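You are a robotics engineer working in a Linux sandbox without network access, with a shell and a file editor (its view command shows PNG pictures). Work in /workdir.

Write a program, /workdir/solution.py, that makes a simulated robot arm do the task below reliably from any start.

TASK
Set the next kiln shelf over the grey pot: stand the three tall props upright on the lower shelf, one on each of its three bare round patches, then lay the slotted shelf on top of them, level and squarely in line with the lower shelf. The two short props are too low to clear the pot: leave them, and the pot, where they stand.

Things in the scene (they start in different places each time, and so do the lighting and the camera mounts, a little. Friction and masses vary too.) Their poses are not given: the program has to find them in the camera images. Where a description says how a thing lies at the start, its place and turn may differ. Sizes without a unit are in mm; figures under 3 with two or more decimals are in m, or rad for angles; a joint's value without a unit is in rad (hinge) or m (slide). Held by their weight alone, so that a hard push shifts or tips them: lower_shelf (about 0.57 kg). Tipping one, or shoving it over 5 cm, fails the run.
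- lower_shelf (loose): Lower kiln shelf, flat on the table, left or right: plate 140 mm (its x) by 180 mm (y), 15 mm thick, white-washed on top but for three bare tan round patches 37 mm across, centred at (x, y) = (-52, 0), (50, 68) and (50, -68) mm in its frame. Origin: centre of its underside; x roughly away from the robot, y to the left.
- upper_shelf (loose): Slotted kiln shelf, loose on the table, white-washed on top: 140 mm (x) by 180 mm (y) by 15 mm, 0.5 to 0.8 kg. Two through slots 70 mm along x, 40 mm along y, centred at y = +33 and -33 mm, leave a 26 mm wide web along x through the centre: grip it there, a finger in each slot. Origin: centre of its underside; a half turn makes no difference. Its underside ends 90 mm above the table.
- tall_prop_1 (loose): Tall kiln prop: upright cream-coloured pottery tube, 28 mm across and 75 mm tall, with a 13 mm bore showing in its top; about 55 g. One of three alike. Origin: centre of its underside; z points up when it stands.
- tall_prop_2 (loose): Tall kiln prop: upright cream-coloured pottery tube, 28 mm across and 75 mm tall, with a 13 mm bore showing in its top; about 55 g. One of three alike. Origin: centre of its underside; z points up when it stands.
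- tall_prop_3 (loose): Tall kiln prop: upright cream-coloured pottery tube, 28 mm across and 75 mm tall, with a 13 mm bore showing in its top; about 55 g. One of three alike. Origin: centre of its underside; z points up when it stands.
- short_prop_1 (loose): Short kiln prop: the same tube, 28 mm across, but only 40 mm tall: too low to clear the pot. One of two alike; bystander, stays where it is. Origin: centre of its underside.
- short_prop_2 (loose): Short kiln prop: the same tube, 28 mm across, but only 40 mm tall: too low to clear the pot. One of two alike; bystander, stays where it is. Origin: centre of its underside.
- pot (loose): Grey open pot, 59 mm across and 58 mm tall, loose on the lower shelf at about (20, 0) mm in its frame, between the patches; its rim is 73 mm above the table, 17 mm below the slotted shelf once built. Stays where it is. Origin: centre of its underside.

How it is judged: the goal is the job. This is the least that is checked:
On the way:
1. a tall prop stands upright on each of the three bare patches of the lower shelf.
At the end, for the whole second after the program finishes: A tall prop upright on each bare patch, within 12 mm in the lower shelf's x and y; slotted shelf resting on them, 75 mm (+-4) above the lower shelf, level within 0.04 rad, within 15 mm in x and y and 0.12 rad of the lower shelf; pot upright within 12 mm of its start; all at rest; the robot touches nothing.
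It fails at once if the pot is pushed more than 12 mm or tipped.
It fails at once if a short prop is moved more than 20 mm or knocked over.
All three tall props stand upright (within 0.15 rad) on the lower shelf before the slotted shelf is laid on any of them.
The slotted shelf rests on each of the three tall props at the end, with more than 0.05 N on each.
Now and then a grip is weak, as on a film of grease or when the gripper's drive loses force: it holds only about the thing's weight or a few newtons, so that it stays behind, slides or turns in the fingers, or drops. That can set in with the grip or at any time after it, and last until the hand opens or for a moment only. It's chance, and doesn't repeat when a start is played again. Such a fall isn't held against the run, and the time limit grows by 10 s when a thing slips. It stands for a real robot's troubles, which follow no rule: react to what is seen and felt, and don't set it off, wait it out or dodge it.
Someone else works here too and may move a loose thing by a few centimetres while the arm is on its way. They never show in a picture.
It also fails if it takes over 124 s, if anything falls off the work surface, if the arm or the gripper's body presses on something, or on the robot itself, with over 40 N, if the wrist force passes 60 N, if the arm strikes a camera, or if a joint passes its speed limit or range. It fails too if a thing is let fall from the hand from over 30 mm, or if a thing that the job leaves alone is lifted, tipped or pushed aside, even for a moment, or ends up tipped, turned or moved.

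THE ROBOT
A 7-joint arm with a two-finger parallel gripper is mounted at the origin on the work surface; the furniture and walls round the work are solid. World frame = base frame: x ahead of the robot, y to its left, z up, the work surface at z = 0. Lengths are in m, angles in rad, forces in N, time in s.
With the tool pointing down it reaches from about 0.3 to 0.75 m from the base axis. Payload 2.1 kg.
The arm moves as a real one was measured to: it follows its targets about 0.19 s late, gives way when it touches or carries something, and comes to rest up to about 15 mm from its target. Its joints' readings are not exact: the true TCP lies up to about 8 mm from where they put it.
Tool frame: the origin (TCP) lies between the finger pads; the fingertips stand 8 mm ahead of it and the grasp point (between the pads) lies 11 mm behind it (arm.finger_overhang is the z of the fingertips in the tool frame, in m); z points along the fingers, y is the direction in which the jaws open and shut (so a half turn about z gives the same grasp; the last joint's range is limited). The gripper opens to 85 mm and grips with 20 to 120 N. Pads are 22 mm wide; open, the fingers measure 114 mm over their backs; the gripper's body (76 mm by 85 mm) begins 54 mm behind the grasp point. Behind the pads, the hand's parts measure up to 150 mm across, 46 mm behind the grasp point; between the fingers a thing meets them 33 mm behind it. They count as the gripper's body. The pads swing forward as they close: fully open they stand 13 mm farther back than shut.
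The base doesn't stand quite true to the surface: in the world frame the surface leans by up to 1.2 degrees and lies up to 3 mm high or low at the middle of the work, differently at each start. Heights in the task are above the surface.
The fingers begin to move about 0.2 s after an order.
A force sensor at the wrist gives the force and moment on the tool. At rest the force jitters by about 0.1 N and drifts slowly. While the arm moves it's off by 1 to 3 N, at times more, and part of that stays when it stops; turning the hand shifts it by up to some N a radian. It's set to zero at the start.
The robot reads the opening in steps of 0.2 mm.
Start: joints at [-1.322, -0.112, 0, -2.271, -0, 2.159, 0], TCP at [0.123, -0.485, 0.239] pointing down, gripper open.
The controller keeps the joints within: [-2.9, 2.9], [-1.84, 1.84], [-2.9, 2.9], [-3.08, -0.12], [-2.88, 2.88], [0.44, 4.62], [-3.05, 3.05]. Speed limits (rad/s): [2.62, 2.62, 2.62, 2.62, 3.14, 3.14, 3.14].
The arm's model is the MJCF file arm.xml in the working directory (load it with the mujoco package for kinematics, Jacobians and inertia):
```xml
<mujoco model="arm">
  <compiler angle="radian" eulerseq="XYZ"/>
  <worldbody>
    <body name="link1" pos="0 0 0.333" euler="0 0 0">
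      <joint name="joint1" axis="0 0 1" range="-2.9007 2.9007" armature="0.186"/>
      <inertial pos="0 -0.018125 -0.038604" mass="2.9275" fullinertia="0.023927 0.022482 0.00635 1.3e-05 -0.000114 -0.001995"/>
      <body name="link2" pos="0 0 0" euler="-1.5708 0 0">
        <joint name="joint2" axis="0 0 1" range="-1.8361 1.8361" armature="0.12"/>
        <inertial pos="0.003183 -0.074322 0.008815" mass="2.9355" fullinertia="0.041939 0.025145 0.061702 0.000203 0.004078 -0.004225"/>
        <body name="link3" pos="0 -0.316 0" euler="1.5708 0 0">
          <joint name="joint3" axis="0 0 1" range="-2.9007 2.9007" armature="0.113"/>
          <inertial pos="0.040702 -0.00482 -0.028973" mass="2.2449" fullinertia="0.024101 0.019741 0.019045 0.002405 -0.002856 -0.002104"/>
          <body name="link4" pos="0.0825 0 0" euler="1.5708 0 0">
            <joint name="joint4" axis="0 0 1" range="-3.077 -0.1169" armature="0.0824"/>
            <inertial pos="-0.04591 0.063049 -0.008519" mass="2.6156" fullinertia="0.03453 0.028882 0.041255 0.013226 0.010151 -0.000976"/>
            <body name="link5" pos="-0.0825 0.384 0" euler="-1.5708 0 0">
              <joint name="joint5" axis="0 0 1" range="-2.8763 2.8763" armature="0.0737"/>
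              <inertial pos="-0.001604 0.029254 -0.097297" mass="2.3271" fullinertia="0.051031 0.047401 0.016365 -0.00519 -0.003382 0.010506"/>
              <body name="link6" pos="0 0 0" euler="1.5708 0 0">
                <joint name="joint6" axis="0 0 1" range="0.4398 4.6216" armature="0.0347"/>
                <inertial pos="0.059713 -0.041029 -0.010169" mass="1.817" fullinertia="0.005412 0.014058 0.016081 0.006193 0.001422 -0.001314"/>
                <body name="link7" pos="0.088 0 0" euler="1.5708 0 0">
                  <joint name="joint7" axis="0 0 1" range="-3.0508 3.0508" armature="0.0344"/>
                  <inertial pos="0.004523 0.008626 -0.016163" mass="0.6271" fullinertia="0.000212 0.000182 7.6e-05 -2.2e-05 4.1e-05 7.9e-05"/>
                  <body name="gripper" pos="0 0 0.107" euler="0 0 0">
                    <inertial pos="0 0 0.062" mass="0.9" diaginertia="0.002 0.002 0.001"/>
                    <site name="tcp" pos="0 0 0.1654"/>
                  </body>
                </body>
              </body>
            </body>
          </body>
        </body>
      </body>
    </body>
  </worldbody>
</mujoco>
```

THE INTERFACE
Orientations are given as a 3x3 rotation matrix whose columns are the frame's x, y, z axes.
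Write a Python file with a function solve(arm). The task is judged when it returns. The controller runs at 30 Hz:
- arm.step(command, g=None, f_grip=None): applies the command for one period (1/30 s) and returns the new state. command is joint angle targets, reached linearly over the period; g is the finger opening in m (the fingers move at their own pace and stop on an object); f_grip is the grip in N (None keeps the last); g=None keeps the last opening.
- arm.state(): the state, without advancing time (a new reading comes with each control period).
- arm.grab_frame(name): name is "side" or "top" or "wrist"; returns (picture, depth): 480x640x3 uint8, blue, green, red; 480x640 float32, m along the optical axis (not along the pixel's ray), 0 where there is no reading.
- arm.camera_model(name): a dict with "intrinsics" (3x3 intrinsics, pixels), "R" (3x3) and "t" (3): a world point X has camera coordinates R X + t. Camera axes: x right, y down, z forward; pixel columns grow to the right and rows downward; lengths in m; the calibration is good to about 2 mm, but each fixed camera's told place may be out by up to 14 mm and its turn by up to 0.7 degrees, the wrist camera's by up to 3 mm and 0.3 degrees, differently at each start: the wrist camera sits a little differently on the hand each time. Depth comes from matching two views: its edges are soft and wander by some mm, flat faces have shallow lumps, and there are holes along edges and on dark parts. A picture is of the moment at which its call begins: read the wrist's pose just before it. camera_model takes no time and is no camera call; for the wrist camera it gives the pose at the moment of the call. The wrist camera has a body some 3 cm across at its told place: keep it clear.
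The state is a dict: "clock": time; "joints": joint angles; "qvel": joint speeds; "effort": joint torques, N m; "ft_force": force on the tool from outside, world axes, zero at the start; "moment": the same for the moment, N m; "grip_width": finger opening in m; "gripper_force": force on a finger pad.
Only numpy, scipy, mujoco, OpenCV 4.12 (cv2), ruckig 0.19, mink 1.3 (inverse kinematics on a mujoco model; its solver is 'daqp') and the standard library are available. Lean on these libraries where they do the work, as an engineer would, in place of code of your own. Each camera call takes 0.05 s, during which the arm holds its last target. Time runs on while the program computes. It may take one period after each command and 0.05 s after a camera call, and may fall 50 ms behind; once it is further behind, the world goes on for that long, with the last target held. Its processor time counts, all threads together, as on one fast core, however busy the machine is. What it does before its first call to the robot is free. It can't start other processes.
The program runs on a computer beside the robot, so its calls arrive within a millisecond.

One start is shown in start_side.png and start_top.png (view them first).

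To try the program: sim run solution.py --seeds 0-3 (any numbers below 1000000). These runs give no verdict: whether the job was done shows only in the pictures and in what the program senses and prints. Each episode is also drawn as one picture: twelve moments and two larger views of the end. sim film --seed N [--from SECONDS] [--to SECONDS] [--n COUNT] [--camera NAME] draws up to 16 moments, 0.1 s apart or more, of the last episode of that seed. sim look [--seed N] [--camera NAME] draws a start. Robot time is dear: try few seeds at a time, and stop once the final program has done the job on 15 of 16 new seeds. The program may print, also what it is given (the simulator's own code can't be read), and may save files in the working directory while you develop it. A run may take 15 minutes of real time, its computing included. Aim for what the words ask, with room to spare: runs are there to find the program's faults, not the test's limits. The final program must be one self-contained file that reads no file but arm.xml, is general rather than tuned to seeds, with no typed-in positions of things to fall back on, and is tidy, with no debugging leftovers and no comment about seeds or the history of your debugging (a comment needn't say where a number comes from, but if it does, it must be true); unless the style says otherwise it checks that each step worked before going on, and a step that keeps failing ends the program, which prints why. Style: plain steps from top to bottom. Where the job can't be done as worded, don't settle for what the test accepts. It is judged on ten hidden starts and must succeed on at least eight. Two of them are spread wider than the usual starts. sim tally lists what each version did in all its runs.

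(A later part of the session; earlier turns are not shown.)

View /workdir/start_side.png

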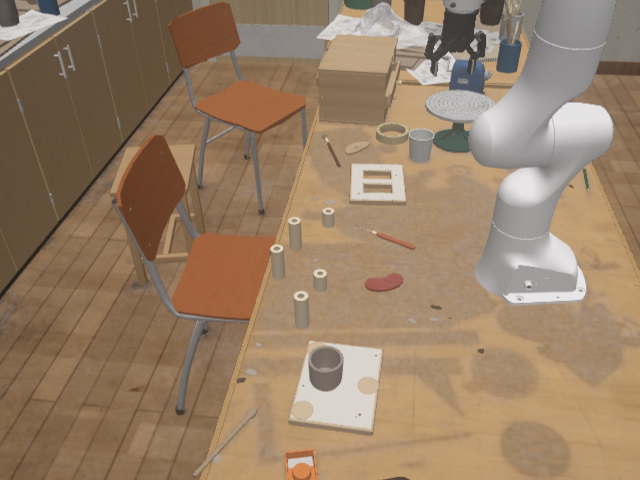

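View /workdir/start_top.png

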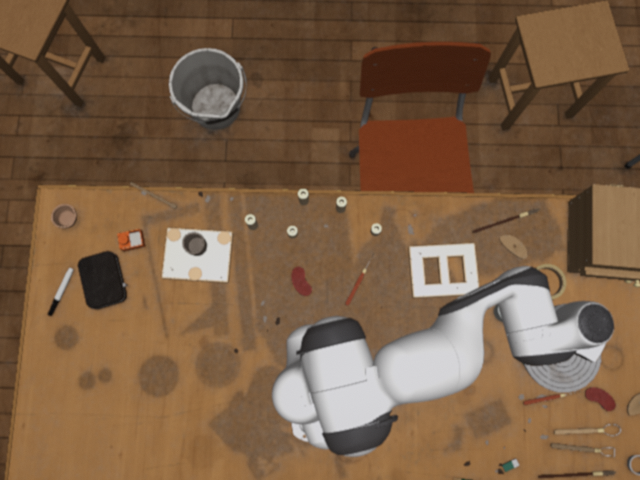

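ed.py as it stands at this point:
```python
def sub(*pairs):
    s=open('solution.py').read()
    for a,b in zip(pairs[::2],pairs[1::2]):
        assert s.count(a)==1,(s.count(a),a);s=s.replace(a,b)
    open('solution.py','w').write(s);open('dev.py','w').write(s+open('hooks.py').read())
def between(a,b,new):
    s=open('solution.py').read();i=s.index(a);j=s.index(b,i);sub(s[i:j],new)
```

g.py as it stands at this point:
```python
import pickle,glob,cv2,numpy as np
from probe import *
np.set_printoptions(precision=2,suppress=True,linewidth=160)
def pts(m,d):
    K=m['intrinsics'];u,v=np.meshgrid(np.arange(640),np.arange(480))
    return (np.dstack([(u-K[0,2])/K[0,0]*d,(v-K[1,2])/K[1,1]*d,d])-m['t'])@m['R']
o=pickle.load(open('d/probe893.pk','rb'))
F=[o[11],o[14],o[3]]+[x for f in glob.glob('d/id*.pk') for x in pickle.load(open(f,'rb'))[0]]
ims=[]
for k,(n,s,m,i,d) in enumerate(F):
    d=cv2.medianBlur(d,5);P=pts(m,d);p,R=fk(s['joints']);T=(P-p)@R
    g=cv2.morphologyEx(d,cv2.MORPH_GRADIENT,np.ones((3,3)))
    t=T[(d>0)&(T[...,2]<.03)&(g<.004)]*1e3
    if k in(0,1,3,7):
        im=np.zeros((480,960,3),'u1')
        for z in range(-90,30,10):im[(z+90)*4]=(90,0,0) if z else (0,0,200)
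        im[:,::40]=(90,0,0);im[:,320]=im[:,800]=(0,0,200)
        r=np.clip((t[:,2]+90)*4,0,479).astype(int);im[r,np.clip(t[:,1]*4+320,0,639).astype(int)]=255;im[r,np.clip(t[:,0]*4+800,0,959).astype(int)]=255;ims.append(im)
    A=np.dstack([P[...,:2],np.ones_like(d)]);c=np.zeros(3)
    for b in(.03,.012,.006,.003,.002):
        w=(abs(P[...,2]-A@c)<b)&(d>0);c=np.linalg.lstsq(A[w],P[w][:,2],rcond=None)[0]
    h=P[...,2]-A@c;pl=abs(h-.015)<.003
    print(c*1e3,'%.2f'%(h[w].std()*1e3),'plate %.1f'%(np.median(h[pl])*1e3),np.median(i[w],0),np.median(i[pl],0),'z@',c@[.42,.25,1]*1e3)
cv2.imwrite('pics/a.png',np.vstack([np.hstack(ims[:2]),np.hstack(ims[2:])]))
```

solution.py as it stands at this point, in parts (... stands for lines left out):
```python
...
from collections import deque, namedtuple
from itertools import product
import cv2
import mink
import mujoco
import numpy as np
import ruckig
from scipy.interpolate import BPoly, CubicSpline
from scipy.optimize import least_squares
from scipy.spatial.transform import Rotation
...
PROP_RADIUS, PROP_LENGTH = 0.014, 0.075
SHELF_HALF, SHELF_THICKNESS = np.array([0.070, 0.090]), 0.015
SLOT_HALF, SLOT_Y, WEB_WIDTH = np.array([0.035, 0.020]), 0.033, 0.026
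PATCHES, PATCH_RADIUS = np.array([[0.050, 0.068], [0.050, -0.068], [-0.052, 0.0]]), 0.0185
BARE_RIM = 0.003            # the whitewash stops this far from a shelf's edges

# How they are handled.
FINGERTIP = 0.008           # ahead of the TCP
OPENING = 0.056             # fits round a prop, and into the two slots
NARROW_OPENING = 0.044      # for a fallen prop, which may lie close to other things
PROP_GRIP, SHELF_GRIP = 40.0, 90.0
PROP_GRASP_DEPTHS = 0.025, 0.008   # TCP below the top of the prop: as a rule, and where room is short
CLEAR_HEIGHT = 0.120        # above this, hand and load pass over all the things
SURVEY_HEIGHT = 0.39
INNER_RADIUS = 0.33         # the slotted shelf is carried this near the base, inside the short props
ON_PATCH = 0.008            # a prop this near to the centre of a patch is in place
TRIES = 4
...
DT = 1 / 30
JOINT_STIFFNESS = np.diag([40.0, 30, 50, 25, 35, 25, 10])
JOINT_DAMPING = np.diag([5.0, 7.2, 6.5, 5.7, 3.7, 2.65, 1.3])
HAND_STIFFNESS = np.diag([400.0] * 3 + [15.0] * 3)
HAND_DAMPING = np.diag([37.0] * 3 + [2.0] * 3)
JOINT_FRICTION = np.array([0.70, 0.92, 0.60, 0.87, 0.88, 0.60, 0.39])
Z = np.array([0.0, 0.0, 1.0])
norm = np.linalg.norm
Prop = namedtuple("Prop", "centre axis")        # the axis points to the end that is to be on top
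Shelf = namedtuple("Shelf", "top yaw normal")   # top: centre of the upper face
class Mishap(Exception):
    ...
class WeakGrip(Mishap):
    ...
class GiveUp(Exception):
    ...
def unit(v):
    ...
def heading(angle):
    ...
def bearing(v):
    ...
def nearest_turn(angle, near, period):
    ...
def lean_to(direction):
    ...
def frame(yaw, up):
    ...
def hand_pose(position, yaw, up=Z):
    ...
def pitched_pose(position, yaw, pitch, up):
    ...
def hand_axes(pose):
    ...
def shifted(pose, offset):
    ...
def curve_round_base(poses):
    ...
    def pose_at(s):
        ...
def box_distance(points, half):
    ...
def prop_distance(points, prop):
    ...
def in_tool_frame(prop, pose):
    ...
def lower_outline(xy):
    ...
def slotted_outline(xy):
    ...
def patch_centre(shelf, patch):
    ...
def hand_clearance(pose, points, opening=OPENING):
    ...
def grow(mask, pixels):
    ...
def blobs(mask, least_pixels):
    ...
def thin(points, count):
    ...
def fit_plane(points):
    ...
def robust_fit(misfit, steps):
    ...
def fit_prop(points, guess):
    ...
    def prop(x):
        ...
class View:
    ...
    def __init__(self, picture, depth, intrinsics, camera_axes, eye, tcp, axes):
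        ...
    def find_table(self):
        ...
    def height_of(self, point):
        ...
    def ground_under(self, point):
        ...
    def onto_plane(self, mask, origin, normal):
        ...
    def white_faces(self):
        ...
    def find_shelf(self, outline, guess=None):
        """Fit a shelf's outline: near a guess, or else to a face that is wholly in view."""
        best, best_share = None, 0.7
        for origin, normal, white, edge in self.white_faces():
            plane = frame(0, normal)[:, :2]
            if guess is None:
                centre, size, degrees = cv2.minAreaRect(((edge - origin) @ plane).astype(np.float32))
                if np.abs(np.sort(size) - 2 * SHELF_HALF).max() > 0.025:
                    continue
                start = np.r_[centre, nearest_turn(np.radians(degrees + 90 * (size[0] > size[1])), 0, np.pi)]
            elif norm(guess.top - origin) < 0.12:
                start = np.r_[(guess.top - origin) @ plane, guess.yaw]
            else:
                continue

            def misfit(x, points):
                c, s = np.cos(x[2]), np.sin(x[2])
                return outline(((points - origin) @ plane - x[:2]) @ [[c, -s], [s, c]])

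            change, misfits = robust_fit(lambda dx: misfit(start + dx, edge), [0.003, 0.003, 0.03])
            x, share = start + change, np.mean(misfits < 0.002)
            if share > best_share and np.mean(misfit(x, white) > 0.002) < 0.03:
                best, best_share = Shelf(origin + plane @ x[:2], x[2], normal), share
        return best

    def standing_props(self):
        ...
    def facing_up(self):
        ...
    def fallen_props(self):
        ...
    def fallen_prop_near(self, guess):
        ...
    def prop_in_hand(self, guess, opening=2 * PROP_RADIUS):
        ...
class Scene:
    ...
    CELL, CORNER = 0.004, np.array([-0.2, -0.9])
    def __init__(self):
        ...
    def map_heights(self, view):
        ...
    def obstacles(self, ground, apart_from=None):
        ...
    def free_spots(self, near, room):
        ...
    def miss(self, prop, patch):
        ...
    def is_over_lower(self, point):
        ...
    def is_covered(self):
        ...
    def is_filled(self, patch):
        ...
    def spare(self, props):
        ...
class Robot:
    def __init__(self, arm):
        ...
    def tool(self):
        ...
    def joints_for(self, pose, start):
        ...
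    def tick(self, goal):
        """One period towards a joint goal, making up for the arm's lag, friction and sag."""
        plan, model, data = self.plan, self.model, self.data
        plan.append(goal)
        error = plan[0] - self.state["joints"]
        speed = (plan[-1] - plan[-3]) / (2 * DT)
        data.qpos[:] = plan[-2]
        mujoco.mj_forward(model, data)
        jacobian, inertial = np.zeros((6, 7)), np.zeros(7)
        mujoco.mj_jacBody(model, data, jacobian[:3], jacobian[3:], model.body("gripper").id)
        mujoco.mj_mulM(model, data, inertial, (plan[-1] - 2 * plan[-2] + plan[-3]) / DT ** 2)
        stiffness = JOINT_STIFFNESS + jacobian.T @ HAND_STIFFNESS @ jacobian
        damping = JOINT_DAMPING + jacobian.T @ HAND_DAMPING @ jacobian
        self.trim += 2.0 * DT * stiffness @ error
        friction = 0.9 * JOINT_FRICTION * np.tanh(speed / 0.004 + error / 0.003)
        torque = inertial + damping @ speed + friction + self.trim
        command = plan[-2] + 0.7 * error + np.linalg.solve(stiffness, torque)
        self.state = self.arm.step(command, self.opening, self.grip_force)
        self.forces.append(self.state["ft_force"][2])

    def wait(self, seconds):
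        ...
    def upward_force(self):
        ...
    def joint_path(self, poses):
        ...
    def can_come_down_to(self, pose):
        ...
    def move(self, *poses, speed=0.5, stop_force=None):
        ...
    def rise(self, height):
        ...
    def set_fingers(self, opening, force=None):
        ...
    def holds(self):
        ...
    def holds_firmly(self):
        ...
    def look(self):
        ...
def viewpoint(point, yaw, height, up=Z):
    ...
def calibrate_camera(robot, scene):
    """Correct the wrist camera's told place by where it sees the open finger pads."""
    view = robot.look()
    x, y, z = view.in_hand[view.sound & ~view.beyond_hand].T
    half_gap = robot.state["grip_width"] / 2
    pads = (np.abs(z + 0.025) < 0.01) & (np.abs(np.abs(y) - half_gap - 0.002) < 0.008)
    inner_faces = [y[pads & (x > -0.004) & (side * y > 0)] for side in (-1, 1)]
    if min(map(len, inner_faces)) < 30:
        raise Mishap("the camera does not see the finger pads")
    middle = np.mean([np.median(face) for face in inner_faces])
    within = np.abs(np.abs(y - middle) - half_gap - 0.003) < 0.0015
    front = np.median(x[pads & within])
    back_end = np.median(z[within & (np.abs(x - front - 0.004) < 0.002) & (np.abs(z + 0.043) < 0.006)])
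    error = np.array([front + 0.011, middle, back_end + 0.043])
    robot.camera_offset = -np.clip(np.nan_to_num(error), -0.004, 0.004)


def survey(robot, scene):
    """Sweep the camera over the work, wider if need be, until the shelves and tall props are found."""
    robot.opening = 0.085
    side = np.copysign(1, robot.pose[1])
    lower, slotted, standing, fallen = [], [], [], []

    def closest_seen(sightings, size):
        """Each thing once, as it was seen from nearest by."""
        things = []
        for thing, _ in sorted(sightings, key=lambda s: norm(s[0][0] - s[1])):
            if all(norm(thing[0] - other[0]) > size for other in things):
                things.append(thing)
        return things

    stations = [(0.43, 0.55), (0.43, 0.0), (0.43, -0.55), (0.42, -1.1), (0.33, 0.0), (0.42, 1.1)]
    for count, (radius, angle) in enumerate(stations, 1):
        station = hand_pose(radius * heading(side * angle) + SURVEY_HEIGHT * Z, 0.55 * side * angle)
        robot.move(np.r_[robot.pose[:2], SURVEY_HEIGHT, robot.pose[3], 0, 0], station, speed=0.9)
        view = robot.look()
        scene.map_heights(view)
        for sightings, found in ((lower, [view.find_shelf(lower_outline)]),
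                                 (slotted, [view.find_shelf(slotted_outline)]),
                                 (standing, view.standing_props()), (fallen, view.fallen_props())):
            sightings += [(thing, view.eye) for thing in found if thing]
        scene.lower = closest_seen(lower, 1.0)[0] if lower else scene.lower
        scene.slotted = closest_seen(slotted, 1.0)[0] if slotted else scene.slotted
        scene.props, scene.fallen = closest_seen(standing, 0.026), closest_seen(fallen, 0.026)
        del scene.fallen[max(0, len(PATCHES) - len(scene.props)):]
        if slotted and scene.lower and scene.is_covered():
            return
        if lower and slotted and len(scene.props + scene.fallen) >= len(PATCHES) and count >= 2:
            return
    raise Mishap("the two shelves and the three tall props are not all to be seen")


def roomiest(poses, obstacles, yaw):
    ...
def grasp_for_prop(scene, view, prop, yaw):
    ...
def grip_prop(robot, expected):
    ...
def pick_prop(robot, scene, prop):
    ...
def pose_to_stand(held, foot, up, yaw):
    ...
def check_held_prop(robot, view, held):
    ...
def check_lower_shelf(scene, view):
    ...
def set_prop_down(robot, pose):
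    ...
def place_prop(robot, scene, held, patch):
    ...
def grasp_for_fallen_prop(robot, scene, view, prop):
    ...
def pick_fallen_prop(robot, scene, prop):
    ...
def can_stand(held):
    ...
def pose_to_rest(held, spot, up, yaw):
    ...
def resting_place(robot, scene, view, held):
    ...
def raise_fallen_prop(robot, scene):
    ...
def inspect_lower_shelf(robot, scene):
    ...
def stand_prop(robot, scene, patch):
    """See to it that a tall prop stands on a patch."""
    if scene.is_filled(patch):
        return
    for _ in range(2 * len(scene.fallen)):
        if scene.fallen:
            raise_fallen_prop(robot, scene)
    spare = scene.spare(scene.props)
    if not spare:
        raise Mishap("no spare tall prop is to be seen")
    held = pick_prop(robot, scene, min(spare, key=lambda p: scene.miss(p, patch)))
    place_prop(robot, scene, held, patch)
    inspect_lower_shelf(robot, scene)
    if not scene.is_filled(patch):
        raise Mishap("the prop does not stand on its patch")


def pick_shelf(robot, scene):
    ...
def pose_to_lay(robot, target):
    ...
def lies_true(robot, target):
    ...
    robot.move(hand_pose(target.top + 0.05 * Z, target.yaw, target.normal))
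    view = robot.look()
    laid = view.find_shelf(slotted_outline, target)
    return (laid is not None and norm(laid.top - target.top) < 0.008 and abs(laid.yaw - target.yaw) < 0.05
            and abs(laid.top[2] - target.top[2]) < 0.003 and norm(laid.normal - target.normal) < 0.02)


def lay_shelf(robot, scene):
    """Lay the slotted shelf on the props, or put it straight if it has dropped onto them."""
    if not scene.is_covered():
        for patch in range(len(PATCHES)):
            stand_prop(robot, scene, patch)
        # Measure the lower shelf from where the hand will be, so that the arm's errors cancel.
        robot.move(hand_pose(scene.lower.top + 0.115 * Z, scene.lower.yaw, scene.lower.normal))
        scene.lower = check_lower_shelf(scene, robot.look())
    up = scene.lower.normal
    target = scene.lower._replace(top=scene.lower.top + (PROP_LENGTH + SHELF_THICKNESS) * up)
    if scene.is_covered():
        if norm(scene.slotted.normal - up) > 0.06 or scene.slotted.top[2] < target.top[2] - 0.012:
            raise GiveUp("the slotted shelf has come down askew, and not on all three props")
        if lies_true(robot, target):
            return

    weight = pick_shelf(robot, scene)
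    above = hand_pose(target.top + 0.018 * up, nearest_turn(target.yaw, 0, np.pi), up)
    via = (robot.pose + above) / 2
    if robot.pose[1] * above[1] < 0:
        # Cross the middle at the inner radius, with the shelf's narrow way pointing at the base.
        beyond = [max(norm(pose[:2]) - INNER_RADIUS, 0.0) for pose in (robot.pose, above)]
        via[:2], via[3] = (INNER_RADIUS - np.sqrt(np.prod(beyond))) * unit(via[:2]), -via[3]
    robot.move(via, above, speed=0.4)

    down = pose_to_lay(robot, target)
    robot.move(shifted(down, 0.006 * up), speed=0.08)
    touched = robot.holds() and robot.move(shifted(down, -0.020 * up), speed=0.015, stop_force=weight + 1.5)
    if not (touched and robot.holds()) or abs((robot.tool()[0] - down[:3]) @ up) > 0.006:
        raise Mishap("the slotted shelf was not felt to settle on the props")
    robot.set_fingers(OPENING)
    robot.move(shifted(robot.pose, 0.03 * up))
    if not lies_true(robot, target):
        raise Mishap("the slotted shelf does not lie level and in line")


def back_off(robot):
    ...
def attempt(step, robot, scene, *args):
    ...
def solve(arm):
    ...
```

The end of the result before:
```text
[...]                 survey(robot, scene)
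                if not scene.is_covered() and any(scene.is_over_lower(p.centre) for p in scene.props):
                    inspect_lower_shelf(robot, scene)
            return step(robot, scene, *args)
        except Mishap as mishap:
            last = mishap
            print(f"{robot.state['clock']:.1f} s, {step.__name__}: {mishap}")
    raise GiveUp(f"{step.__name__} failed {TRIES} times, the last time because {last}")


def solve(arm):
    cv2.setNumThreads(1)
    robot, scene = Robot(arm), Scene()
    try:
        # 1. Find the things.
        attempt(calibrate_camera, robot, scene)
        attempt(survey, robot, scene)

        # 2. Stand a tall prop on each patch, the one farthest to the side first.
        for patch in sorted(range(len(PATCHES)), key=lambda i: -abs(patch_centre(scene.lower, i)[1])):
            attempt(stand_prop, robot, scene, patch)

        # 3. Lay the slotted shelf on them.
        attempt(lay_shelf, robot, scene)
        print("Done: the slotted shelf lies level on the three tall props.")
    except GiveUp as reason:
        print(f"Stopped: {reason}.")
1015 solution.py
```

```bash
cd /workdir; python3 - <<'E'
from ed import *
sub("FINGERTIP = 0.008           # ahead of the TCP\n","FINGERTIP = 0.008           # ahead of the TCP\nPAD_HALF_WIDTH = 0.011\nPAD_BACK_END = -0.043       # z in the tool frame, with the hand fully open\n",
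'''    back_end = np.median(z[within & (np.abs(x - front - 0.004) < 0.002) & (np.abs(z + 0.043) < 0.006)])
    error = np.array([front + 0.011, middle, back_end + 0.043])''','''    back_end = within & (np.abs(x - front - 0.004) < 0.002) & (np.abs(z - PAD_BACK_END) < 0.006)
    error = np.array([front + PAD_HALF_WIDTH, middle, np.median(z[back_end]) - PAD_BACK_END])''',
"    stations = [(0.43","    # Radius and bearing of the hand for each picture.\n    stations = [(0.43",
'''        raise Mishap("the prop does not stand on its patch")
''','''        raise Mishap("the prop does not stand on its patch")
    miss = min(scene.miss(prop, patch) for prop in scene.props)
    print(f"A prop stands on patch {patch + 1}, {1000 * miss:.1f} mm from its centre.")
''',
"        error = plan[0] - self.state[\"joints\"]\n","        error = plan[0] - self.state[\"joints\"]   # the oldest goal is the one due by now\n")
between("    view = robot.look()\n    laid =","\n\ndef lay_shelf",'''    laid = robot.look().find_shelf(slotted_outline, target)
    if laid is None:
        return False
    aside, high = norm(laid.top[:2] - target.top[:2]), laid.top[2] - target.top[2]
    turn, tilt = abs(laid.yaw - target.yaw), norm(laid.normal - target.normal)
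    print(f"The slotted shelf lies {1000 * aside:.1f} mm aside and {1000 * high:.1f} mm high, "
          f"turned {turn:.3f} rad and tilted {tilt:.3f} rad.")
    return aside < 0.008 and abs(high) < 0.003 and turn < 0.05 and tilt < 0.02
''')
E
rm -f d/r*; python3 -c "import solution"; sim run solution.py --seeds 100-103
```

```text
seed 100: ran (71.38 s)
  peaks (forces smoothed over 0.04 s; joint_speed as a share of its limit): {'wrist_N': 8.96, 'joint_speed': 0.51}
  printed:
    A prop stands on patch 1, 2.8 mm from its centre.
    25.4 s, stand_prop: the prop is not held fast
    A prop stands on patch 3, 1.8 mm from its centre.
    A prop stands on patch 2, 2.6 mm from its centre.
    The slotted shelf lies 1.6 mm aside and -0.2 mm high, turned 0.003 rad and tilted 0.001 rad.
    Done: the slotted shelf lies level on the three tall props.
seed 101: ran (70.77 s)
  peaks (forces smoothed over 0.04 s; joint_speed as a share of its limit): {'wrist_N': 8.61, 'joint_speed': 0.54}
  printed:
    A prop stands on patch 2, 2.4 mm from its centre.
    A prop stands on patch 3, 2.8 mm from its centre.
    39.3 s, stand_prop: the prop is not held fast
    A prop stands on patch 1, 4.1 mm from its centre.
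    The slotted shelf lies 2.0 mm aside and -0.1 mm high, turned 0.002 rad and tilted 0.002 rad.
    Done: the slotted shelf lies level on the three tall props.
seed 102: ran (65.08 s, 0.06 s of it while the program computed)
  peaks (forces smoothed over 0.04 s; joint_speed as a share of its limit): {'wrist_N': 7.75, 'joint_speed': 0.56}; upsets: ['tall_prop_1 was moved 26 mm at 4.3 s']
  printed:
    A prop stands on patch 1, 2.8 mm from its centre.
    A prop stands on patch 3, 1.9 mm from its centre.
    A prop stands on patch 2, 2.2 mm from its centre.
    The slotted shelf lies 1.8 mm aside and -0.1 mm high, turned 0.001 rad and tilted 0.001 rad.
    Done: the slotted shelf lies level on the three tall props.
seed 103: ran (66.42 s, 0.05 s of it while the program computed)
  peaks (forces smoothed over 0.04 s; joint_speed as a share of its limit): {'wrist_N': 7.43, 'joint_speed': 0.52}; upsets: ['tall_prop_1 was moved 18 mm at 18.9 s']
  printed:
    A prop stands on patch 2, 1.9 mm from its centre.
    A prop stands on patch 3, 1.8 mm from its centre.
    A prop stands on patch 1, 4.2 mm from its centre.
    The slotted shelf lies 2.3 mm aside and -0.1 mm high, turned 0.002 rad and tilted 0.001 rad.
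    Done: the slotted shelf lies level on the three tall props.
seed 100 drawn, picture: /workdir/pics/film_28_100.png
seed 101 drawn, picture: /workdir/pics/film_28_101.png
seed 102 drawn, picture: /workdir/pics/film_28_102.png
seed 103 drawn, picture: /workdir/pics/film_28_103.png
4 run
```

```bash
cd /workdir; sim run solution.py --seeds 104-109 | grep -v drawn
```

```text
seed 104: ran (64.48 s)
  peaks (forces smoothed over 0.04 s; joint_speed as a share of its limit): {'wrist_N': 7.74, 'joint_speed': 0.56}
  printed:
    A prop stands on patch 1, 2.3 mm from its centre.
    A prop stands on patch 3, 2.5 mm from its centre.
    A prop stands on patch 2, 2.5 mm from its centre.
    The slotted shelf lies 2.4 mm aside and -0.0 mm high, turned 0.004 rad and tilted 0.001 rad.
    Done: the slotted shelf lies level on the three tall props.
seed 105: ran (63.28 s, 0.06 s of it while the program computed)
  peaks (forces smoothed over 0.04 s; joint_speed as a share of its limit): {'wrist_N': 9.01, 'joint_speed': 0.57}; upsets: ['tall_prop_1 was moved 29 mm at 4.5 s']
  printed:
    A prop stands on patch 1, 1.9 mm from its centre.
    A prop stands on patch 3, 2.1 mm from its centre.
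    A prop stands on patch 2, 1.3 mm from its centre.
    The slotted shelf lies 1.4 mm aside and 0.2 mm high, turned 0.004 rad and tilted 0.001 rad.
    Done: the slotted shelf lies level on the three tall props.
seed 106: ran (65.4 s)
  peaks (forces smoothed over 0.04 s; joint_speed as a share of its limit): {'wrist_N': 9.11, 'joint_speed': 0.51}
  printed:
    A prop stands on patch 2, 1.6 mm from its centre.
    A prop stands on patch 3, 2.0 mm from its centre.
    A prop stands on patch 1, 3.1 mm from its centre.
    The slotted shelf lies 3.4 mm aside and 0.1 mm high, turned 0.001 rad and tilted 0.001 rad.
    Done: the slotted shelf lies level on the three tall props.
seed 107: ran (63.48 s)
  peaks (forces smoothed over 0.04 s; joint_speed as a share of its limit): {'wrist_N': 8.18, 'joint_speed': 0.55}
  printed:
    A prop stands on patch 1, 2.8 mm from its centre.
    A prop stands on patch 3, 1.3 mm from its centre.
    A prop stands on patch 2, 2.3 mm from its centre.
    The slotted shelf lies 2.7 mm aside and 0.0 mm high, turned 0.003 rad and tilted 0.001 rad.
    Done: the slotted shelf lies level on the three tall props.
seed 108: ran (72.62 s)
  peaks (forces smoothed over 0.04 s; joint_speed as a share of its limit): {'wrist_N': 9.27, 'joint_speed': 0.51}; upsets: ['tall_prop_1 was moved 27 mm at 4.3 s']
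  printed:
    A prop stands on patch 1, 3.7 mm from its centre.
    25.3 s, stand_prop: the prop is not held fast
    A prop stands on patch 3, 1.7 mm from its centre.
    A prop stands on patch 2, 1.2 mm from its centre.
    The slotted shelf lies 2.5 mm aside and -0.1 mm high, turned 0.000 rad and tilted 0.001 rad.
    Done: the slotted shelf lies level on the three tall props.
seed 109: ran (67.82 s)
  peaks (forces smoothed over 0.04 s; joint_speed as a share of its limit): {'wrist_N': 8.17, 'joint_speed': 0.51}
  printed:
    A prop stands on patch 2, 2.0 mm from its centre.
    A prop stands on patch 3, 1.6 mm from its centre.
    A prop stands on patch 1, 3.1 mm from its centre.
    The slotted shelf lies 1.5 mm aside and -0.0 mm high, turned 0.001 rad and tilted 0.001 rad.
    Done: the slotted shelf lies level on the three tall props.
6 run
```

```bash
cd /workdir; md5sum solution.py; ls pics | grep -E '_11[0-5]\.png' || sim run solution.py --seeds 110-115 | grep -v drawn
```

```text
b950d350f38844fb7817c2908ff07761  solution.py
seed 110: ran (64.6 s)
  peaks (forces smoothed over 0.04 s; joint_speed as a share of its limit): {'wrist_N': 7.48, 'joint_speed': 0.51}
  printed:
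    A prop stands on patch 2, 2.0 mm from its centre.
    A prop stands on patch 3, 1.9 mm from its centre.
    A prop stands on patch 1, 3.1 mm from its centre.
    The slotted shelf lies 2.3 mm aside and 0.1 mm high, turned 0.000 rad and tilted 0.002 rad.
    Done: the slotted shelf lies level on the three tall props.
seed 111: ran (61.78 s)
  peaks (forces smoothed over 0.04 s; joint_speed as a share of its limit): {'wrist_N': 6.83, 'joint_speed': 0.51}
  printed:
    A prop stands on patch 1, 3.3 mm from its centre.
    A prop stands on patch 3, 1.7 mm from its centre.
    A prop stands on patch 2, 1.1 mm from its centre.
    The slotted shelf lies 2.6 mm aside and -0.0 mm high, turned 0.001 rad and tilted 0.001 rad.
    Done: the slotted shelf lies level on the three tall props.
seed 112: ran (63.38 s)
  peaks (forces smoothed over 0.04 s; joint_speed as a share of its limit): {'wrist_N': 9.11, 'joint_speed': 0.51}
  printed:
    A prop stands on patch 1, 2.3 mm from its centre.
    A prop stands on patch 3, 2.2 mm from its centre.
    A prop stands on patch 2, 1.8 mm from its centre.
    The slotted shelf lies 2.5 mm aside and 0.0 mm high, turned 0.001 rad and tilted 0.001 rad.
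    Done: the slotted shelf lies level on the three tall props.
seed 113: ran (72.85 s)
  peaks (forces smoothed over 0.04 s; joint_speed as a share of its limit): {'wrist_N': 9.59, 'joint_speed': 0.51}
  printed:
    A prop stands on patch 1, 1.9 mm from its centre.
    A prop stands on patch 3, 1.5 mm from its centre.
    A prop stands on patch 2, 1.0 mm from its centre.
    54.6 s, lay_shelf: the slotted shelf is not held fast
    The slotted shelf lies 2.2 mm aside and -0.3 mm high, turned 0.001 rad and tilted 0.001 rad.
    Done: the slotted shelf lies level on the three tall props.
seed 114: ran (65.62 s, 0.05 s of it while the program computed)
  peaks (forces smoothed over 0.04 s; joint_speed as a share of its limit): {'wrist_N': 7.82, 'joint_speed': 0.51}
  printed:
    A prop stands on patch 2, 1.8 mm from its centre.
    A prop stands on patch 3, 2.0 mm from its centre.
    A prop stands on patch 1, 3.1 mm from its centre.
    The slotted shelf lies 2.2 mm aside and 0.2 mm high, turned 0.000 rad and tilted 0.001 rad.
    Done: the slotted shelf lies level on the three tall props.
seed 115: ran (77.47 s)
  peaks (forces smoothed over 0.04 s; joint_speed as a share of its limit): {'wrist_N': 7.07, 'joint_speed': 0.51}
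  printed:
    A prop stands on patch 2, 2.9 mm from its centre.
    A prop stands on patch 3, 1.1 mm from its centre.
    A prop stands on patch 1, 4.4 mm from its centre.
    49.6 s, lay_shelf: the lower shelf is not where it was seen
    The slotted shelf lies 1.9 mm aside and -0.3 mm high, turned 0.005 rad and tilted 0.002 rad.
    Done: the slotted shelf lies level on the three tall props.
6 run
```

```bash
cd /workdir; python3 - <<'E'
import cv2,glob,numpy as np
I=[cv2.resize(cv2.imread(glob.glob(f'pics/film_*_{s}.png')[0])[675:],None,fx=.8,fy=.8) for s in range(100,116)]
I=[np.hstack([i[60:300,110:390],i[110:350,600:900]]) for i in I]
cv2.imwrite('pics/b.png',np.vstack([np.hstack(I[k:k+4]) for k in range(0,16,4)]))
E
sim run dev.py --seeds 115 | grep -v inhand | tail -22
```

View /workdir/pics/b.png

```text
     30.2 contact, left [ 0.3 -0.8 11.1] {'speed': 0.015, 'stop_force': 2.5}
     32.7 #16 lower_outline (array([-0.2, -0.9,  1.9]), -2, array([-4.4,  5.8]))
     32.7 miss [123.6   3.6   2. ]
    A prop stands on patch 3, 2.0 mm from its centre.
     41.7 #21 lower_outline (array([1.2, 2.4, 0.5]), -2, array([-3., -6.]))
     42.9 #22 lower_outline (array([ 2. ,  2.9, -0.9]), 6, array([-1.4, -3.8]))
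     44.4 contact, left [ 0.9 -0.2 11.1] {'speed': 0.015, 'stop_force': 2.5}
     47.6 #23 lower_outline (array([-1.1, -1.7, -0.5]), 0, array([4.5, 6.5]))
     47.6 miss [3.5 3.1 2.1]
    A prop stands on patch 1, 3.5 mm from its centre.
     48.5 #24 lower_outline (array([ 2.1,  1.7, -1.2]), 5, array([-1.4, -3.3]))
     50.5 #25 slotted_outline (array([-3.4, 12.1,  4.8]), 13, array([-8.5, -9.5]))
     51.9 #26 slotted_outline (array([-2.8,  4.7, -0.1]), 6, array([ 2.1, -7.8]))
     54.5 #27 slotted_outline (array([-0.1, -0.8, 12.3]), 0, array([2.4, 0.7]))
     58.8 #28 slotted_outline (array([-0.1, -0.3,  4. ]), 1, array([17.6, 23.6]))
     60.7 contact, left [ 1.3 -0.2 19.3] {'speed': 0.015, 'stop_force': np.float64(6.376167085865071)}
     62.7 #29 slotted_outline (array([-0.3, -2.6, -0.3]), 2, array([1.7, 1. ]))
    The slotted shelf lies 2.6 mm aside and -0.3 mm high, turned 0.002 rad and tilted 0.002 rad.
    Done: the slotted shelf lies level on the three tall props.
    tag 3076 cam [ 2.5  0.5 -3.5] end  62.7
seed 115 drawn, picture: /workdir/pics/film_41_115.png
1 run
```

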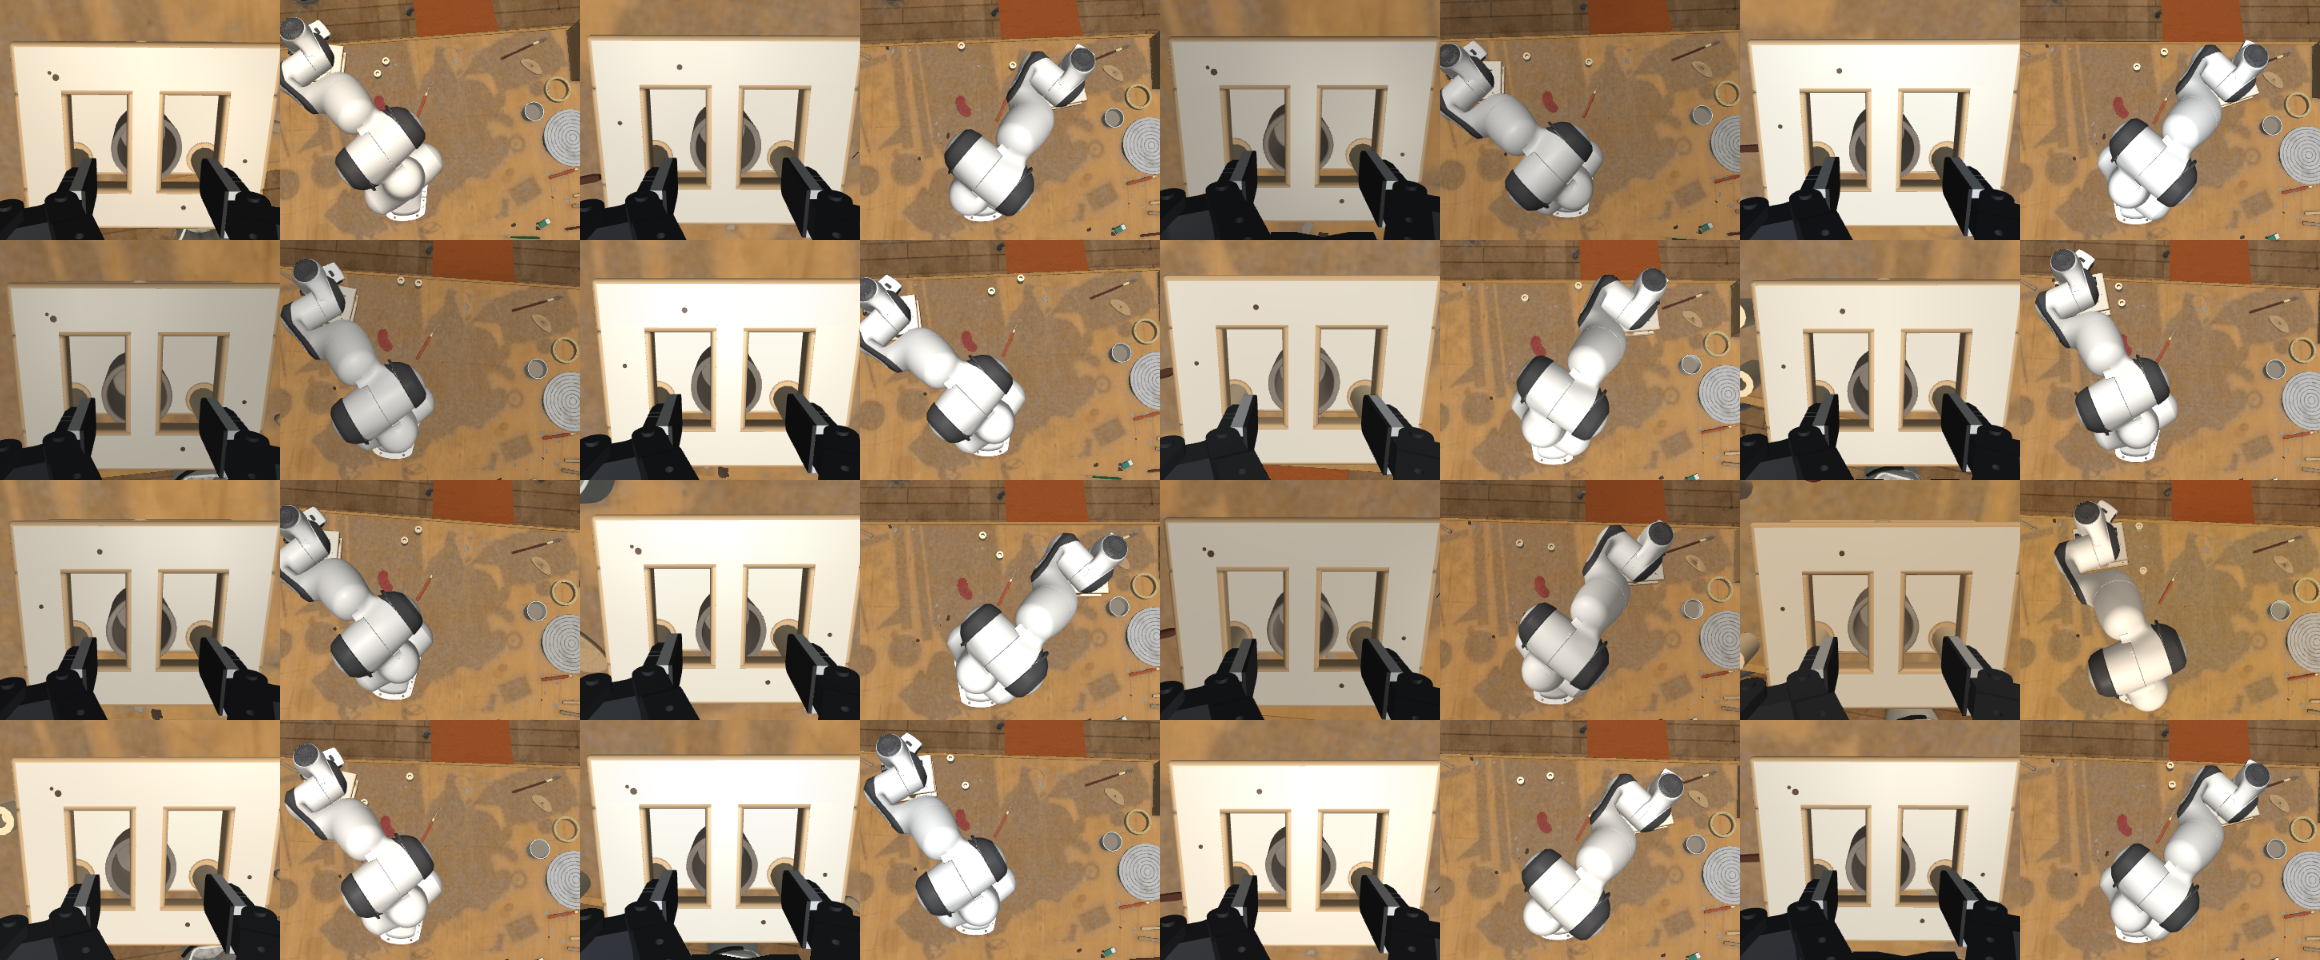

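```bash
cd /workdir; cat > mg.py <<'E'
import pickle,glob
src=open('solution.py').read().replace("            if share > best_share","            print('   share %.2f out %.3f'%(share,np.mean(misfit(x, white) > 0.002)),end='');E.append((edge,misfits))\n            if share > best_share")
E=[];exec(src)
def V(k):return View(*pickle.load(open(f'd/r3076_{k}.pk','rb'))[1])
g=V(1).find_shelf(lower_outline);T=[];print()
for k in (7,8,9,14,15,16,21,22,23,24):
    v=V(k);E.clear();print(k,end='');v.find_shelf(lower_outline,g);print();im=v.picture.copy()
    for e,m in E:
        u=(e-v.eye)@v.camera_axes@v.intrinsics.T
        for p,b in zip(u[:,:2]/u[:,2:],m):cv2.circle(im,(int(p[0]),int(p[1])),2,(0,0,255) if b>.002 else (0,200,0),-1)
    T.append(im)
cv2.imwrite('pics/a.png',np.hstack(T[-3:]))
E
python3 mg.py
```

View /workdir/pics/a.png

```text
   share 0.74 out 0.000
7   share 0.86 out 0.000
8   share 0.92 out 0.000
9   share 0.80 out 0.000
14   share 0.85 out 0.000
15   share 0.91 out 0.000
16   share 0.79 out 0.000
21   share 0.91 out 0.000
22   share 0.91 out 0.000
23   share 0.75 out 0.000
24   share 0.71 out 0.000
```

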